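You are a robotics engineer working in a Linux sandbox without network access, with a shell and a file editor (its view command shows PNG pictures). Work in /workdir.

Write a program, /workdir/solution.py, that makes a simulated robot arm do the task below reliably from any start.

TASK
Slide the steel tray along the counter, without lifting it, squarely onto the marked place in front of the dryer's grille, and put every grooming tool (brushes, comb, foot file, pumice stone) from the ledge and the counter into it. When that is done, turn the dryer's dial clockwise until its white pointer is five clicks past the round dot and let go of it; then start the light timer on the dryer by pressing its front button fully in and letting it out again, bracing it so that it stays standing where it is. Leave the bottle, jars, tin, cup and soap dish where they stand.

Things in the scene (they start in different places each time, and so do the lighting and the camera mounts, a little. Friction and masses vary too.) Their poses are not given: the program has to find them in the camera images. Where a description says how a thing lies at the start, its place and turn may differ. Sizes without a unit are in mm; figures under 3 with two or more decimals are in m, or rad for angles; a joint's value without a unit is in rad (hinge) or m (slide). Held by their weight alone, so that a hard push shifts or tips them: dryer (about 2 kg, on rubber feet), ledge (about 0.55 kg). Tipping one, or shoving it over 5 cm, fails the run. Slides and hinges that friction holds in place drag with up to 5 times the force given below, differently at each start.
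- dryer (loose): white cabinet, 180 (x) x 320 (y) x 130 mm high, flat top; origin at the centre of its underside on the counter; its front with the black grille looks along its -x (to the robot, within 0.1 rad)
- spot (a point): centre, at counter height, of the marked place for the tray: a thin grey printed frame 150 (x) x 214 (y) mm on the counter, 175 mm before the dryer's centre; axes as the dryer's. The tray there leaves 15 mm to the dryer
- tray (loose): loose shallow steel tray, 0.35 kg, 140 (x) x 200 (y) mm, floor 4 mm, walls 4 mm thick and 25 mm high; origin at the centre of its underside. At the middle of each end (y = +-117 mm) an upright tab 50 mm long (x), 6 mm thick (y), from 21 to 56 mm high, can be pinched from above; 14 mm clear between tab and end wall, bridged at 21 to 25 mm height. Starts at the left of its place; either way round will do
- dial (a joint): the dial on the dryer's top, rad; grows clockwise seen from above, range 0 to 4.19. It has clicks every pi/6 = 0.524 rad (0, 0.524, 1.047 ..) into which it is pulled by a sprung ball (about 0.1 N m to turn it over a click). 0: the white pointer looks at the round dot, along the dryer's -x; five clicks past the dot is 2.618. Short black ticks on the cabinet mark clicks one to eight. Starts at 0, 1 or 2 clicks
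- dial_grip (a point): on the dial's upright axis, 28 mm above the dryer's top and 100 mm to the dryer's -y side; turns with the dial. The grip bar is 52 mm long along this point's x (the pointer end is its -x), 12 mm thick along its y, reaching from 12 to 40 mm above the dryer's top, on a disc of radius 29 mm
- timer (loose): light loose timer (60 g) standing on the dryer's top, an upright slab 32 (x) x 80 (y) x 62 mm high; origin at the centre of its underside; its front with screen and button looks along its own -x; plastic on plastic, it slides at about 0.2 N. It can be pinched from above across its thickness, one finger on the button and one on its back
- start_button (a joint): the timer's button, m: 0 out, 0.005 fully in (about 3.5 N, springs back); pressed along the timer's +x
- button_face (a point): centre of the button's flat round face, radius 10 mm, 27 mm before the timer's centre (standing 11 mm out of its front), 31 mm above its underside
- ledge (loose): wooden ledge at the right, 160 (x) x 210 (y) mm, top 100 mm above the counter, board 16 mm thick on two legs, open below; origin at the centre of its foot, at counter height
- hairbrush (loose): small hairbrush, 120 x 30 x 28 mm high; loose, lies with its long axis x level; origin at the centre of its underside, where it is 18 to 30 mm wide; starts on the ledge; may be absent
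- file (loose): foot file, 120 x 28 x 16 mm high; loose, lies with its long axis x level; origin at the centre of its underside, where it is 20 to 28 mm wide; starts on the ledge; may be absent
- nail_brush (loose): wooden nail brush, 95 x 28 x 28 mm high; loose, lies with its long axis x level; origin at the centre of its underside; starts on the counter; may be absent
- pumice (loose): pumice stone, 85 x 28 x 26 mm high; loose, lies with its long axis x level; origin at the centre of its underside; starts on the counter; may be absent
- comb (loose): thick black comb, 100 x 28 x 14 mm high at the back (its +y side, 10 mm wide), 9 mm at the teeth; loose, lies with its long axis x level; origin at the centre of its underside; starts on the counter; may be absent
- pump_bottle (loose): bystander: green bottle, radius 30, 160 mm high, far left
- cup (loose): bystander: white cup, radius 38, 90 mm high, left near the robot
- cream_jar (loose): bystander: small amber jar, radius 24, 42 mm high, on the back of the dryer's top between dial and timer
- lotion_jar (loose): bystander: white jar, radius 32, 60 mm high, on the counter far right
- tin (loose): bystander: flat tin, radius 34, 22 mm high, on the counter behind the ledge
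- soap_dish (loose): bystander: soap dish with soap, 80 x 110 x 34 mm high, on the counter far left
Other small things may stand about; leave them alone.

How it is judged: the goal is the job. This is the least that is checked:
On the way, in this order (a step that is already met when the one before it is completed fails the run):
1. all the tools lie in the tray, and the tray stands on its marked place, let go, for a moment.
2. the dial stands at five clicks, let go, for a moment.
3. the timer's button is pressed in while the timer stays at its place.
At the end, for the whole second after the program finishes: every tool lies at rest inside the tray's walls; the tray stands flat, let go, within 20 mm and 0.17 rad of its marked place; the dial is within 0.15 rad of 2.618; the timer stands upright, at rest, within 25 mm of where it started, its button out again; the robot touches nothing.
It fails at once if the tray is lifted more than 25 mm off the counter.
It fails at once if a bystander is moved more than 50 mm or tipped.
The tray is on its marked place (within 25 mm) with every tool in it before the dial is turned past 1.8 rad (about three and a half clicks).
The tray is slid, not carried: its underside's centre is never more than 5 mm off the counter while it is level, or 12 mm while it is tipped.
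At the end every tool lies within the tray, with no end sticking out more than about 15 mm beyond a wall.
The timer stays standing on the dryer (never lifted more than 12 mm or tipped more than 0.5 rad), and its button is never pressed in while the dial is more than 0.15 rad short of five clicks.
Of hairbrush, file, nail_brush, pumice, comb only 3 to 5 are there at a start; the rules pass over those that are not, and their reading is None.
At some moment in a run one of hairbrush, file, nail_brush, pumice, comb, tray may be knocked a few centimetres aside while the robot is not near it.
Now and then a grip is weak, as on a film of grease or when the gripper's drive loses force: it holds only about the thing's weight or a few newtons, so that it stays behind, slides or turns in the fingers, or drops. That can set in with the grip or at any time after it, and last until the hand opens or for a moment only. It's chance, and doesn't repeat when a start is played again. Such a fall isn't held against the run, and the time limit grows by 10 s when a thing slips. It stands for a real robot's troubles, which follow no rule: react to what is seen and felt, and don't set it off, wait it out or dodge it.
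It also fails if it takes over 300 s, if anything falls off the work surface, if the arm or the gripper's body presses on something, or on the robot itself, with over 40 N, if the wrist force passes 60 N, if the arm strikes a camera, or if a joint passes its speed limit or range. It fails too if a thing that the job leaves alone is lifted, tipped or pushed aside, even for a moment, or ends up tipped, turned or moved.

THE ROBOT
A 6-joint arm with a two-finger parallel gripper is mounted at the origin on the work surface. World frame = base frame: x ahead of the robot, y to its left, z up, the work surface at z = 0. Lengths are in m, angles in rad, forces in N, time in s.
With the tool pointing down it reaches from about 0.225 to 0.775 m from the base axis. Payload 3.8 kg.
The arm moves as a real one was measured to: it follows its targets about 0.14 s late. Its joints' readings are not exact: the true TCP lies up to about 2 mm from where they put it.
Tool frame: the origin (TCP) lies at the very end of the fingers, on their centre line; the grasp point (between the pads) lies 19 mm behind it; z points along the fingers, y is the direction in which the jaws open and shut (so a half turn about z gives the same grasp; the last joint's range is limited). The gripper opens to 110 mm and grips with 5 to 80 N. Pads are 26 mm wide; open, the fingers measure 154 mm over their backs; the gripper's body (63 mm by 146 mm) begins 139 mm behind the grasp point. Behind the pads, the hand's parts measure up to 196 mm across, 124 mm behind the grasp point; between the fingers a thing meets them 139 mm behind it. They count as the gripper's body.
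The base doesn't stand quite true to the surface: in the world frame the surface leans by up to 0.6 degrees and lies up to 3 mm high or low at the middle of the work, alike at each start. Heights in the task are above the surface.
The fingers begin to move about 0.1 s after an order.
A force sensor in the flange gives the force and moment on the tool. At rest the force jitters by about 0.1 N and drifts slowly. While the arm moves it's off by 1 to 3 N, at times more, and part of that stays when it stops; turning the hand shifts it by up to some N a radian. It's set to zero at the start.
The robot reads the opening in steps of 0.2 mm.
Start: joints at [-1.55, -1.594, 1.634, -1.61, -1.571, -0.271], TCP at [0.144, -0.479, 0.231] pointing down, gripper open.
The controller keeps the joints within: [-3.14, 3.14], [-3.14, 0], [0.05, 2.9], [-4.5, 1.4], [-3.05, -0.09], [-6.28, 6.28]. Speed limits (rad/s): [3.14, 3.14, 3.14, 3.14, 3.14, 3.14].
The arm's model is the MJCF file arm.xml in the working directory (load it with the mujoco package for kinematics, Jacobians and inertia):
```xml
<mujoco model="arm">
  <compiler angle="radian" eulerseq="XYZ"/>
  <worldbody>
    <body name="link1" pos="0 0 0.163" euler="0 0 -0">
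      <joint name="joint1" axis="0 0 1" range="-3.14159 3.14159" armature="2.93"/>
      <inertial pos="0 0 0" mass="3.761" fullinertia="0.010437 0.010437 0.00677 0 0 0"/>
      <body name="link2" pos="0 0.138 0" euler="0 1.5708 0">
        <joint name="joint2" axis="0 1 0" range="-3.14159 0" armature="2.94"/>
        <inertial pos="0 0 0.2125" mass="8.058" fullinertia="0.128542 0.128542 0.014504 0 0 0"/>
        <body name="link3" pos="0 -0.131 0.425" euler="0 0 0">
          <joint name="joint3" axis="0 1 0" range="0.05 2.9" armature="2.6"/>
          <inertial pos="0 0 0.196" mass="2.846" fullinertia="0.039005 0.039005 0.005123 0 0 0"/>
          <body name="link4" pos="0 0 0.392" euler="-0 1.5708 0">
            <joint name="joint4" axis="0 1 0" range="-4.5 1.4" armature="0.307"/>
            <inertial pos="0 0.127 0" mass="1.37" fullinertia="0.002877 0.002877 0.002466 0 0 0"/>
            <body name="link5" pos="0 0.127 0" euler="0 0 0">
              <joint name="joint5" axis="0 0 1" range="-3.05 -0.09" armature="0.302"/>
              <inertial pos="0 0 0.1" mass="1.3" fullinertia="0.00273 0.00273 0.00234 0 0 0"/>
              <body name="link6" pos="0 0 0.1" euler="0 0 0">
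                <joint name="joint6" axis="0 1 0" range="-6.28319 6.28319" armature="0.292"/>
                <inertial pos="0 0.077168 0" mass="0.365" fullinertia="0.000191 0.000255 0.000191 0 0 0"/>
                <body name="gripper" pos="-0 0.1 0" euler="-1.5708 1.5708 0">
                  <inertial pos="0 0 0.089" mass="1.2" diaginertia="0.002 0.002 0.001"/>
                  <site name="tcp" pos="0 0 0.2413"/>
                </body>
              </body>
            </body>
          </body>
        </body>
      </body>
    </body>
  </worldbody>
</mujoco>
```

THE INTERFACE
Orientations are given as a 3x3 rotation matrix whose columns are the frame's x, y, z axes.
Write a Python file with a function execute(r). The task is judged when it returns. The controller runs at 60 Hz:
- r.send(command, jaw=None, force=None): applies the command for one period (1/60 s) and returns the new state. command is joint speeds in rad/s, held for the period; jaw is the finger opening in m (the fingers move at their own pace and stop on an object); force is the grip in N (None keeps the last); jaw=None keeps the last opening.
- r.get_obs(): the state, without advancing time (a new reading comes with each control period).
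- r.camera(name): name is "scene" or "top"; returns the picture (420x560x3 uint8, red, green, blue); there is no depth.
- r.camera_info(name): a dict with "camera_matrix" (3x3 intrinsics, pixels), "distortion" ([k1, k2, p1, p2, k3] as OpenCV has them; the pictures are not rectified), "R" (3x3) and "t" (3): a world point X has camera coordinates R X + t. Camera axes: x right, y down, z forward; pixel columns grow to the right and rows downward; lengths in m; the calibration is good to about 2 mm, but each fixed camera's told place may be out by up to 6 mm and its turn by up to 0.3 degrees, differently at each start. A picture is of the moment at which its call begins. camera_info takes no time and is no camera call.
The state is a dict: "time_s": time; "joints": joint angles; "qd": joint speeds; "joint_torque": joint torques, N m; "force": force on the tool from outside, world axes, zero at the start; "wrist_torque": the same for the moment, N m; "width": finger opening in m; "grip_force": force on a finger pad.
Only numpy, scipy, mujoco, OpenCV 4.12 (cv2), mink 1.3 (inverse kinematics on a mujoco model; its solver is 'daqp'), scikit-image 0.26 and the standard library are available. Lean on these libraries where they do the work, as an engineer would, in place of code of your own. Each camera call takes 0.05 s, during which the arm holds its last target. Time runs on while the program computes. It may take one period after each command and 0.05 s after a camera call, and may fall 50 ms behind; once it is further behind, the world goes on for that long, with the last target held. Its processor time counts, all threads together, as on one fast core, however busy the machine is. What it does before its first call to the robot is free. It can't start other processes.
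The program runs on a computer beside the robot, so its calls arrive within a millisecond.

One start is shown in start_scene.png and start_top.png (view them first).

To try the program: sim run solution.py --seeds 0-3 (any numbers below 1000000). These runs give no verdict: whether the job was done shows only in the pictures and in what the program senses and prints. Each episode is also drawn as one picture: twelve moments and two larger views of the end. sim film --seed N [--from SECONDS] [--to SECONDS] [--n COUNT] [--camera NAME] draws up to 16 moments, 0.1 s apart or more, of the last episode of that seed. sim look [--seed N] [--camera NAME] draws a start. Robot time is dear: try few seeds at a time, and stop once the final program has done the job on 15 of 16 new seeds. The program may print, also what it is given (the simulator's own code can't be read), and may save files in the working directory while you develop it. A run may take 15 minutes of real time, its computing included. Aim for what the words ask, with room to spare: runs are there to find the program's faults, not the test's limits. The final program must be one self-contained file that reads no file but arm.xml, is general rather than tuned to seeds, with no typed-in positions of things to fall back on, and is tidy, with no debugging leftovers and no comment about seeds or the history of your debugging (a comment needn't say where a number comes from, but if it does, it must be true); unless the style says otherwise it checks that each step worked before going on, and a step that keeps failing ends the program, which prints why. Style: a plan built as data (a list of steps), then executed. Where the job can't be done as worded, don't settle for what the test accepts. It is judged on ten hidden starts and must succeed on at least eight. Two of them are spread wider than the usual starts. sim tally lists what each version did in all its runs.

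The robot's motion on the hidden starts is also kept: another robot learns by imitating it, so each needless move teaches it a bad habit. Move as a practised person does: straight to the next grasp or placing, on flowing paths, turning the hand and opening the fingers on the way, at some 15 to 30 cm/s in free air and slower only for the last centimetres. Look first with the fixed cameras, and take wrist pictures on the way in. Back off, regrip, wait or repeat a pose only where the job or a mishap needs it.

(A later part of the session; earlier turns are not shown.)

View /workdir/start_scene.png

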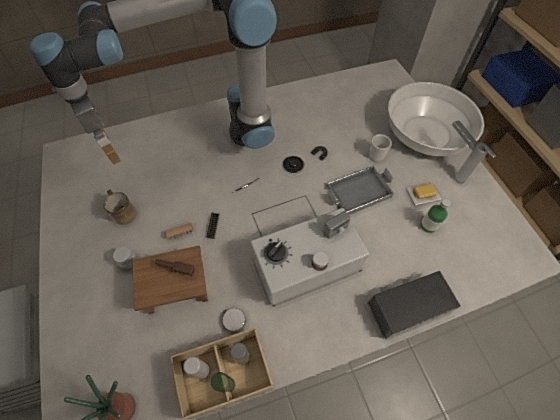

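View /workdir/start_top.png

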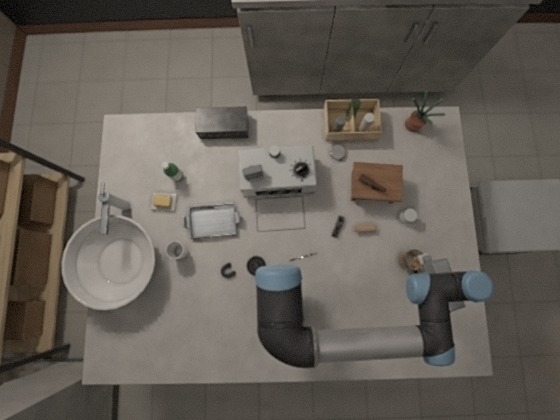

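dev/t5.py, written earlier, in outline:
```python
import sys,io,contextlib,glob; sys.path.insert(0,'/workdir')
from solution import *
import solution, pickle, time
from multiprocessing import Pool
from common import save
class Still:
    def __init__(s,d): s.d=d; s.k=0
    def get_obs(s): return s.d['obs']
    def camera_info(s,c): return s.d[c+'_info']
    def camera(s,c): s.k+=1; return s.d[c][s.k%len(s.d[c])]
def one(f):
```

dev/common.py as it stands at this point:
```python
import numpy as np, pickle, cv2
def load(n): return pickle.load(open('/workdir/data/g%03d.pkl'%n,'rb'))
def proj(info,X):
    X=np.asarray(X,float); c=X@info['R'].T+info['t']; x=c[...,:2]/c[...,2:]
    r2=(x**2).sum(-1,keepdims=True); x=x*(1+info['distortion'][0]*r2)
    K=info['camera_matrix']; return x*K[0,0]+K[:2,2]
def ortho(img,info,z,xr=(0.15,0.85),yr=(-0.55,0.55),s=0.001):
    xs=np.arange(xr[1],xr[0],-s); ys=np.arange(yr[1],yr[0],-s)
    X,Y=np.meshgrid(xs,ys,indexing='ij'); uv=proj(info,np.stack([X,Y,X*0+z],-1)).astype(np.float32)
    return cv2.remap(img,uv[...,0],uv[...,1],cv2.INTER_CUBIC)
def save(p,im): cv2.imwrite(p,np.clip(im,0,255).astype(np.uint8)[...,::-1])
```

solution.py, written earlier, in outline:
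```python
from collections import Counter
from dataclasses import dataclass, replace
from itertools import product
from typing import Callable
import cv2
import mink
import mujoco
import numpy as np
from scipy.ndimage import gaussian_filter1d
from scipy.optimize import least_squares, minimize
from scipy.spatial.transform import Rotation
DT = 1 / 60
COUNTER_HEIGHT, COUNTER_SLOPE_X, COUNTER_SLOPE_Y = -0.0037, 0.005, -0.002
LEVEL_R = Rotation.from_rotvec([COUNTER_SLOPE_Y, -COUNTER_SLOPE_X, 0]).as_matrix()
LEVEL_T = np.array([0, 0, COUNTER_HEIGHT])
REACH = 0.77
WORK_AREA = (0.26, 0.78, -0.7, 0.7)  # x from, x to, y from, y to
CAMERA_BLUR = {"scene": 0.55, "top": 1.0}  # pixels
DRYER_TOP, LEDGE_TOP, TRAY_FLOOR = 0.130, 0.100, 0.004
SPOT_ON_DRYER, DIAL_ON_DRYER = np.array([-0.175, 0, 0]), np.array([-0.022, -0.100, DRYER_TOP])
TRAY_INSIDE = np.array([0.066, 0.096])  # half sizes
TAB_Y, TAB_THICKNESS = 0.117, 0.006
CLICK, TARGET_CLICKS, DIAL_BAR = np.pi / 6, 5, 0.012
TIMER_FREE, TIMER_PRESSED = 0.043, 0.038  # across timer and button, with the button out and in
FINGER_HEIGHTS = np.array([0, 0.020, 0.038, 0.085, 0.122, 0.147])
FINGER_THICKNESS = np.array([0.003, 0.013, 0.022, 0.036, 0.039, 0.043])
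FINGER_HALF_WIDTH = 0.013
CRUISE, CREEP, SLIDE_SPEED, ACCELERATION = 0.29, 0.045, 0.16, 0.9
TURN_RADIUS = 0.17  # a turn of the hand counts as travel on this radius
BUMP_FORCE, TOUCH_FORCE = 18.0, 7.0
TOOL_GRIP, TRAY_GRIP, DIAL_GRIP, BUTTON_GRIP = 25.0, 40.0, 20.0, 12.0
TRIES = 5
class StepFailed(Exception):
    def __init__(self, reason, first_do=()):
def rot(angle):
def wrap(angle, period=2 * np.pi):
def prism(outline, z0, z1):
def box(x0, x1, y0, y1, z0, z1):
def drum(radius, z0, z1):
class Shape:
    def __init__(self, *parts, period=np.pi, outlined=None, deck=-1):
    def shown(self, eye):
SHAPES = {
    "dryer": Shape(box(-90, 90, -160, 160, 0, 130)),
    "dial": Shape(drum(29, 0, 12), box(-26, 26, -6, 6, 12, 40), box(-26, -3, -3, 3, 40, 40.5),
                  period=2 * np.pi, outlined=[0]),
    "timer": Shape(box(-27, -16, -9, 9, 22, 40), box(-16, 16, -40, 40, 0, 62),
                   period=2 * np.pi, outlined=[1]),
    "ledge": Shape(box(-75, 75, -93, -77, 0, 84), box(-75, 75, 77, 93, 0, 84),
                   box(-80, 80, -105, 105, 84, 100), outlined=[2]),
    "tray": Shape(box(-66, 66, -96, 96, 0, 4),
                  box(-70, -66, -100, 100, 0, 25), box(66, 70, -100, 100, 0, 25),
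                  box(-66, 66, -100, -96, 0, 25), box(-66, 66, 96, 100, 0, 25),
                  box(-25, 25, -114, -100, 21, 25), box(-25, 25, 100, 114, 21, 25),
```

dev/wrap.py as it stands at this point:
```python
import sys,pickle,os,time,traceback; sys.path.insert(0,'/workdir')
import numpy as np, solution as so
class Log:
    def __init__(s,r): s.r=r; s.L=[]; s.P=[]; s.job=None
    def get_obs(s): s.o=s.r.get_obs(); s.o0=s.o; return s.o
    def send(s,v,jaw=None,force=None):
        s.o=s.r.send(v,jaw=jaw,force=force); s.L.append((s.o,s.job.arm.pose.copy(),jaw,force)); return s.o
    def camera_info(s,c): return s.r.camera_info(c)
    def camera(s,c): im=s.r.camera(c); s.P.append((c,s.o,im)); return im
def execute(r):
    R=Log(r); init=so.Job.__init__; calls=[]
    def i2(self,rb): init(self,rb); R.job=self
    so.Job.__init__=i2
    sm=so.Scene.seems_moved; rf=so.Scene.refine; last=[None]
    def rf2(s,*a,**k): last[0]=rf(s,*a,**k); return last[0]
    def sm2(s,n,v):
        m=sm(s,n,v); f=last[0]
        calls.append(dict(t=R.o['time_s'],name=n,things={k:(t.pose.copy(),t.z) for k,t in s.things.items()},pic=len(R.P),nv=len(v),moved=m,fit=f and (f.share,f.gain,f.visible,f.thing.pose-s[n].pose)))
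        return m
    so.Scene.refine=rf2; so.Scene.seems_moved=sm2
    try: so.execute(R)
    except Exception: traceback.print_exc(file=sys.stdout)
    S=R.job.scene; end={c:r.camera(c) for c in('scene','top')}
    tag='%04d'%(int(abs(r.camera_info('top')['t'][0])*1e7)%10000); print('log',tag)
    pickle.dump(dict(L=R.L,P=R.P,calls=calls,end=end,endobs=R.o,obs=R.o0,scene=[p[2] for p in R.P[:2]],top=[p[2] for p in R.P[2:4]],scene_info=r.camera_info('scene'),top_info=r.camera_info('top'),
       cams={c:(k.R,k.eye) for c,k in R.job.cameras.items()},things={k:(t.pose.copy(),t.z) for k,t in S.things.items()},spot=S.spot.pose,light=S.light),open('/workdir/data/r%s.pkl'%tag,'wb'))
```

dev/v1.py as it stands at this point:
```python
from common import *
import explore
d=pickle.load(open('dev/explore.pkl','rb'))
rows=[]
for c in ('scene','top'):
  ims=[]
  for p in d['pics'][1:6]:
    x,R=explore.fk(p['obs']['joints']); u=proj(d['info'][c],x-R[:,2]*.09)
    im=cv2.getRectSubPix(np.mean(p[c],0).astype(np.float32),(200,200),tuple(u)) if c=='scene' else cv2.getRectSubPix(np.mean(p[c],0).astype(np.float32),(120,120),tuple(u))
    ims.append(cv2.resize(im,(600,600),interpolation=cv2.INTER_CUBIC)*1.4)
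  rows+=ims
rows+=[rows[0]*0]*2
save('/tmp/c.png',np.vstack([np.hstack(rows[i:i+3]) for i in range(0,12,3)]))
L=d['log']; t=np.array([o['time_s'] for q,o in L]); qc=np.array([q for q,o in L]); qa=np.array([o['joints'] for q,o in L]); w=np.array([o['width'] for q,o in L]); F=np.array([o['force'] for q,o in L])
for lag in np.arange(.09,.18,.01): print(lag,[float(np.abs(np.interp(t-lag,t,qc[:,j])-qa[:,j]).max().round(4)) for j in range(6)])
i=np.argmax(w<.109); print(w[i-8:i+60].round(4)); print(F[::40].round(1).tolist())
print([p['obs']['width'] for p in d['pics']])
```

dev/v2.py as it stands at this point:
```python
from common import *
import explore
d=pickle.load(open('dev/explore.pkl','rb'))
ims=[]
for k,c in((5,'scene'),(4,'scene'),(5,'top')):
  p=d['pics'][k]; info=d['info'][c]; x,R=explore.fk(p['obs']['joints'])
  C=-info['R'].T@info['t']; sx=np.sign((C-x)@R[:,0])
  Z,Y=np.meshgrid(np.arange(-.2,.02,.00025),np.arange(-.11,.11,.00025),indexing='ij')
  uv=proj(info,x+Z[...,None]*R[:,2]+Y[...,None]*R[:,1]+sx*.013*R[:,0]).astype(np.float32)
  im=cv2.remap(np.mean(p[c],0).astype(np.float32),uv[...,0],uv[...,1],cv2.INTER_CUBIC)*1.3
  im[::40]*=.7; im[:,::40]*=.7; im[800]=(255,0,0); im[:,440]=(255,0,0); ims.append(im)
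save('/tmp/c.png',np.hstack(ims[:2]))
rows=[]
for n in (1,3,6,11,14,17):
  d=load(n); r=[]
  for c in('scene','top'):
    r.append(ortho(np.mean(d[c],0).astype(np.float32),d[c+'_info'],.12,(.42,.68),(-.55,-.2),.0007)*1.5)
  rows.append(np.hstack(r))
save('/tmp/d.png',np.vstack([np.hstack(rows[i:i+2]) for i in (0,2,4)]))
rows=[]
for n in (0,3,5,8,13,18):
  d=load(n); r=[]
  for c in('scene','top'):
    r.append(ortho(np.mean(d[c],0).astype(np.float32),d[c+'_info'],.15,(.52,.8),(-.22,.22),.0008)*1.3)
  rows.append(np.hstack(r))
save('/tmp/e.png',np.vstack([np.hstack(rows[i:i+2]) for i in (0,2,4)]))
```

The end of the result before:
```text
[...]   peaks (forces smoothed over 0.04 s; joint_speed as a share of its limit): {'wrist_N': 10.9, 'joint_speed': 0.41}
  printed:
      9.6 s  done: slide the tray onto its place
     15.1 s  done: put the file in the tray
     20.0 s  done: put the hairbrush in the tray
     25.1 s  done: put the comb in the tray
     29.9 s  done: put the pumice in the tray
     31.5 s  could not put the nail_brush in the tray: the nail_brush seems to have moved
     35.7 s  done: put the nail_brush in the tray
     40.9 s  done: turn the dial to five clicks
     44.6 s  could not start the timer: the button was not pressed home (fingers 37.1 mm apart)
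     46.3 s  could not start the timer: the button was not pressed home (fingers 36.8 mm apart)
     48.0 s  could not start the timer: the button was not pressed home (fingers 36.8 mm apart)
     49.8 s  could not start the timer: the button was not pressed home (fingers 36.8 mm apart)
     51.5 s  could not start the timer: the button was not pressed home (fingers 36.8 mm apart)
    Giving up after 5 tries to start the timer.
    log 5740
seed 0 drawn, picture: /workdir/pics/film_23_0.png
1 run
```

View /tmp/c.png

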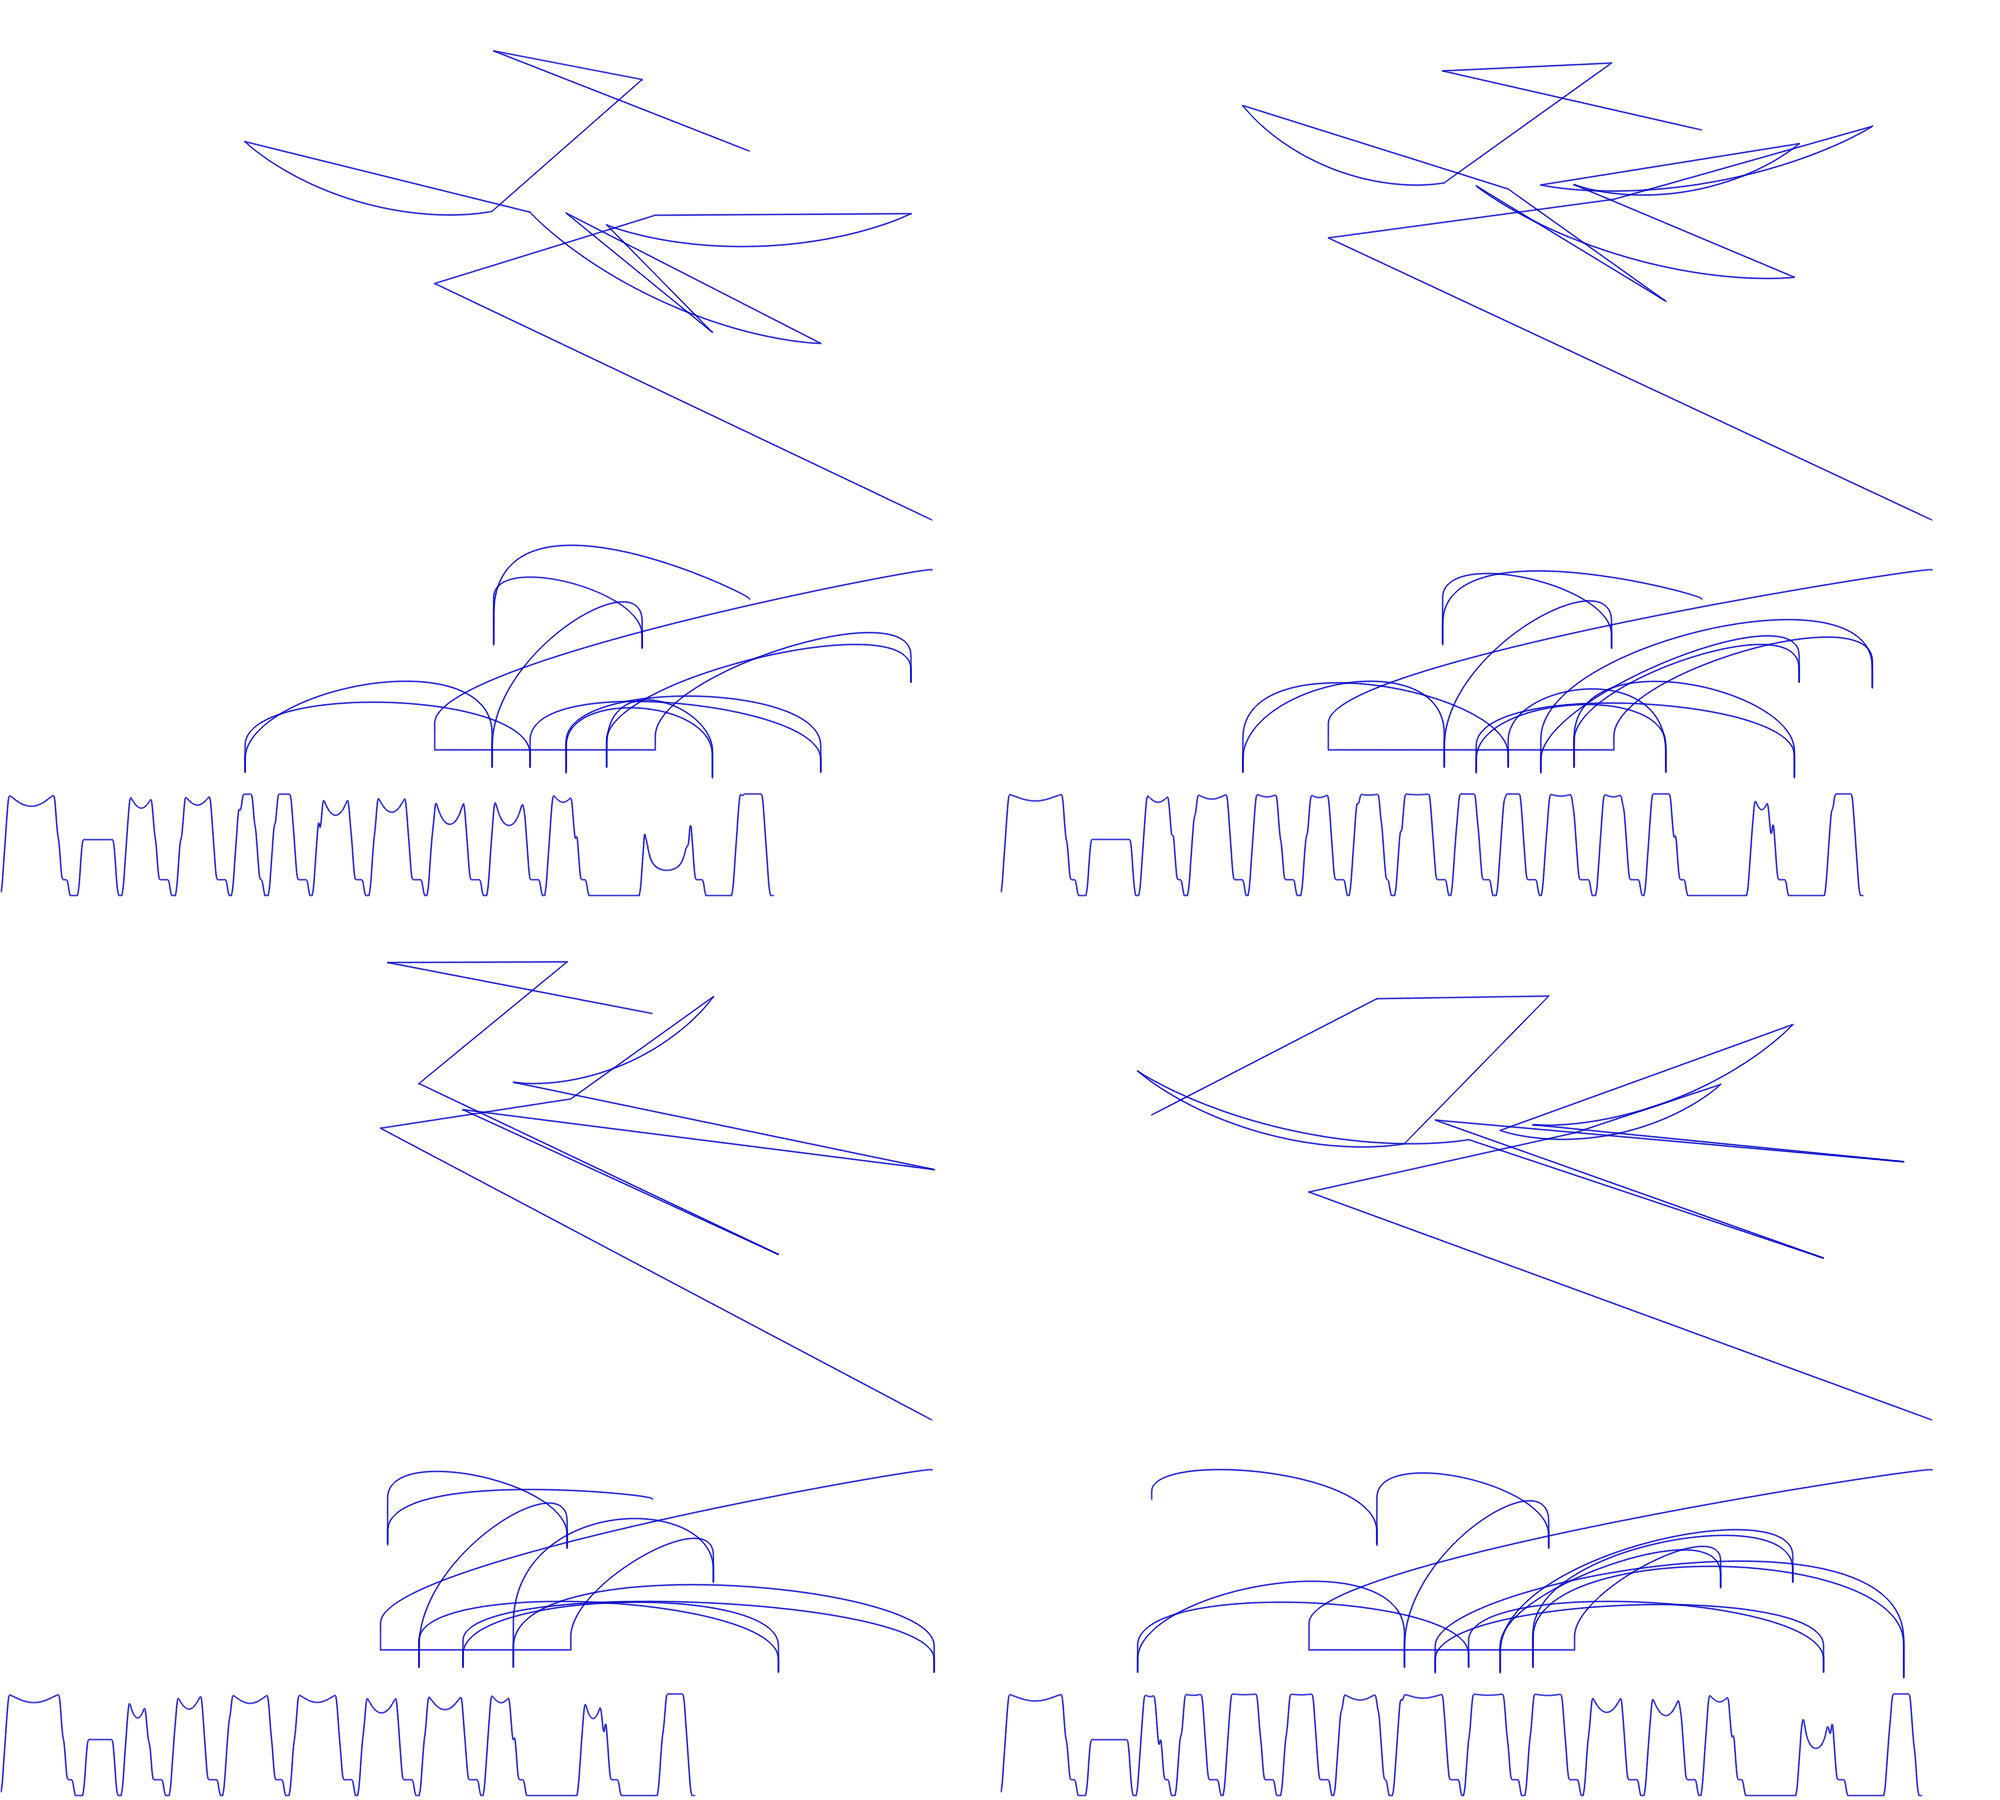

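View /workdir/pics/film_23_0.png

```bash
cd /workdir; cat > dev/rep.py <<'E'
import sys,pickle; sys.path.insert(0,'/workdir')
from solution import *
from t5 import Still
from common import save
def load(tag):
    d=pickle.load(open('/workdir/data/r%s.pkl'%tag,'rb')); J=Job(Still(d))
    for c,(R,e) in d['cams'].items(): J.cameras[c].R,J.cameras[c].eye=R,e
    J.scene.light=d['light']; J.scene.spot=Thing('tray',d['spot']); J.scene.things={k:Thing(k,p,z) for k,(p,z) in d['things'].items()}
    return d,J
def view(d,J,i):
    c,o,im=d['P'][i]; J.arm.state=o; return View(J.cameras[c],im.astype(np.float32),J.arm.hulls())
def crop(v,things,at,r,sc,draw=True):
    c=np.round(v.camera.project(at)).astype(int)-r
    a=cv2.resize(v.rgb[max(c[1],0):c[1]+2*r,max(c[0],0):c[0]+2*r]*190,(2*r*sc,)*2,interpolation=cv2.INTER_CUBIC)
    m=cv2.resize(v.arm[max(c[1],0):c[1]+2*r,max(c[0],0):c[0]+2*r],(2*r*sc,)*2,interpolation=cv2.INTER_NEAREST); a[m>0,1]+=25
    for t in things if draw else []:
        for f in t.shape.tops[(1 if t.name=='tray' else 0):]:
            p=t.to_world(t.shape.corners[t.shape.faces[f]])
            cv2.polylines(a,[((v.camera.project(p)-c+.5)*sc*16-8).astype(np.int32)],1,(255,0,0) if t.name in TOOLS else (0,0,255),1,8,4)
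    return a
def sheet(ims,n,path):
    ims=ims+[ims[0]*0]*(-len(ims)%n); save(path,np.vstack([np.hstack(ims[i:i+n]) for i in range(0,len(ims),n)]))
def plot(d,path,t0=0,t1=999):
    L=[l for l in d['L'] if t0<=l[0]['time_s']<=t1]; t=np.array([l[0]['time_s'] for l in L]); im=np.full((900,2000,3),255,np.uint8); X=(t-t[0])/(t[-1]-t[0])*1990
    def ln(y,c): cv2.polylines(im,[(np.c_[X,y]*16).astype(np.int32)],0,c,1,16,4)
    F=np.array([l[0]['force'] for l in L])
    for k in range(-20,21,10): ln(X*0+200-k*8,(220,220,220))
    for k,c in enumerate(((255,0,0),(0,160,0),(0,0,255))): ln(200-F[:,k]*8,c)
    ln(650-np.array([l[0]['width'] for l in L])*2500,(0,0,0)); ln(650-np.array([l[0]['grip_force'] for l in L])*4,(255,0,255)); ln(890-np.array([l[1][2] for l in L])*900,(0,0,255))
    for s in range(int(t[0])+1,int(t[-1])+1): cv2.putText(im,str(s),(int((s-t[0])/(t[-1]-t[0])*1990),15),0,.4,(0,0,0))
    save(path,im)
if __name__=='__main__':
    d,J=load(sys.argv[1]); ims=[]
    for c in d['calls']:
        f=c['fit']; print('%.1f %-10s nv%d %s'%(c['t'],c['name'],c['nv'],'MOVED' if c['moved'] else '     '),f and 'share %.2f gain %d vis %.2f d %s'%(f[0],f[1],f[2],(f[3]*1000).round(1)))
        if c['name']=='tray' or c['nv']==1 or c['moved']:
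            th=[Thing(k,p,z) for k,(p,z) in c['things'].items()]
            for i in range(c['pic']-c['nv'],c['pic']):
                a=crop(view(d,J,i),th,np.r_[c['things'][c['name']][0][:2],c['things'][c['name']][1]],40,4); cv2.putText(a,'%.1f %s'%(c['t'],c['name']),(3,15),0,.5,(255,255,0)); ims.append(a)
    sheet(ims,6,'/tmp/c.png'); plot(d,'/tmp/d.png')
E
python dev/rep.py 5740
```

View /tmp/c.png

View /tmp/d.png

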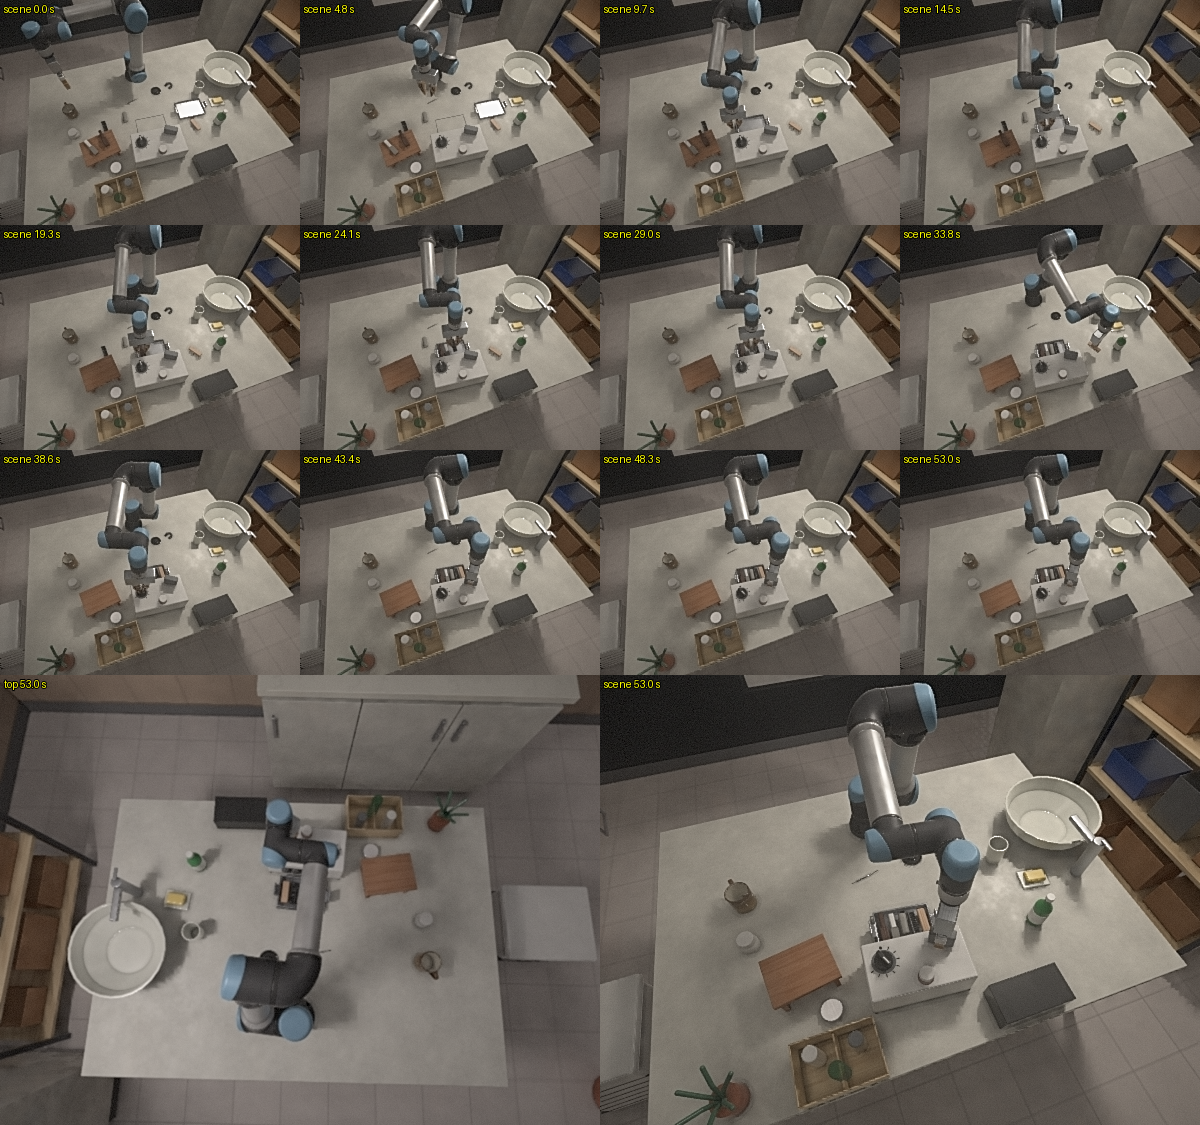

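```text
5.7 tray       nv1       share 0.69 gain 9151 vis 1.00 d [ 0.8  0.1 -5.1]
11.1 file       nv1       share 0.59 gain 1155 vis 0.95 d [0. 0. 0.]
11.9 tray       nv2       share 0.44 gain 4039 vis 0.99 d [  1.2  -0.4 -11.6]
13.9 tray       nv1       share 0.31 gain 1452 vis 0.52 d [ 4.5 -0.3 -2.2]
16.4 hairbrush  nv1       share 0.45 gain 538 vis 0.93 d [ 3.7  3.2 21.9]
17.4 tray       nv2       share 0.42 gain 3779 vis 0.84 d [  1.   -0.4 -14.2]
17.4 file       nv2       share 0.31 gain 722 vis 1.00 d [-0.5  1.5 -5.6]
18.8 tray       nv1       share 0.24 gain 1101 vis 0.48 d [ 3.8 -0.5 -2.7]
21.1 comb       nv1       share 0.76 gain 1072 vis 0.75 d [ 2.   1.4 -0.1]
22.0 tray       nv2       share 0.47 gain 3962 vis 0.70 d [  0.6  -0.3 -15.6]
22.0 file       nv2       share 0.30 gain 572 vis 0.97 d [-0.2  1.2 -2.3]
22.0 hairbrush  nv2 MOVED share 0.10 gain 154 vis 0.97 d [ -5.2   3.  111.8]
23.9 tray       nv1       share 0.40 gain 1643 vis 0.39 d [ 4.3 -0.3 -4.9]
26.1 pumice     nv1       share 0.42 gain 413 vis 0.86 d [0. 0. 0.]
27.0 tray       nv2       share 0.47 gain 3667 vis 0.55 d [  0.5  -0.3 -15.8]
27.0 file       nv2       share 0.29 gain 562 vis 0.97 d [-0.2  1.2 -0.6]
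27.0 hairbrush  nv2 MOVED share 0.10 gain 148 vis 0.97 d [ -4.7   3.2 115.7]
27.0 comb       nv2       share 0.59 gain 1636 vis 1.00 d [-1.2 -0.8 24.6]
28.7 tray       nv1       share 0.40 gain 1581 vis 0.35 d [  3.1  -1.2 -16. ]
31.2 nail_brush nv1 MOVED share 0.23 gain 367 vis 0.98 d [  2.5  -1.  118.3]
31.8 nail_brush nv1       share 0.53 gain 1048 vis 0.87 d [0. 0. 0.]
32.8 tray       nv2       share 0.43 gain 1709 vis 0.32 d [  2.7  -0.5 -16.5]
32.8 file       nv2       share 0.45 gain 843 vis 0.96 d [ 0.4  0.9 -6.9]
32.8 hairbrush  nv2       share 0.11 gain 180 vis 0.97 d [ -4.5   2.6 108.2]
32.8 comb       nv2       share 0.47 gain 801 vis 0.85 d [-0.3 -0.8 19. ]
32.8 pumice     nv2 MOVED share 0.48 gain 445 vis 0.92 d [-4.3  7.5 -5.1]
34.5 tray       nv1       None
37.7 tray       nv2       share 0.55 gain 1446 vis 0.35 d [ -2.5   1.3 -25.3]
37.7 file       nv2       share 0.34 gain 233 vis 0.75 d [-1.   2.   4.4]
37.7 hairbrush  nv2 MOVED share 0.08 gain 39 vis 0.94 d [-3.   4.5 77.9]
37.7 comb       nv2       share 0.42 gain 317 vis 0.90 d [-4.4  0.8 -3.9]
37.7 pumice     nv2       share 0.23 gain 146 vis 0.55 d [ -4.4   1.7 -87.9]
37.7 nail_brush nv2       share 0.36 gain 861 vis 0.96 d [-0.1  0.7  8.5]
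```

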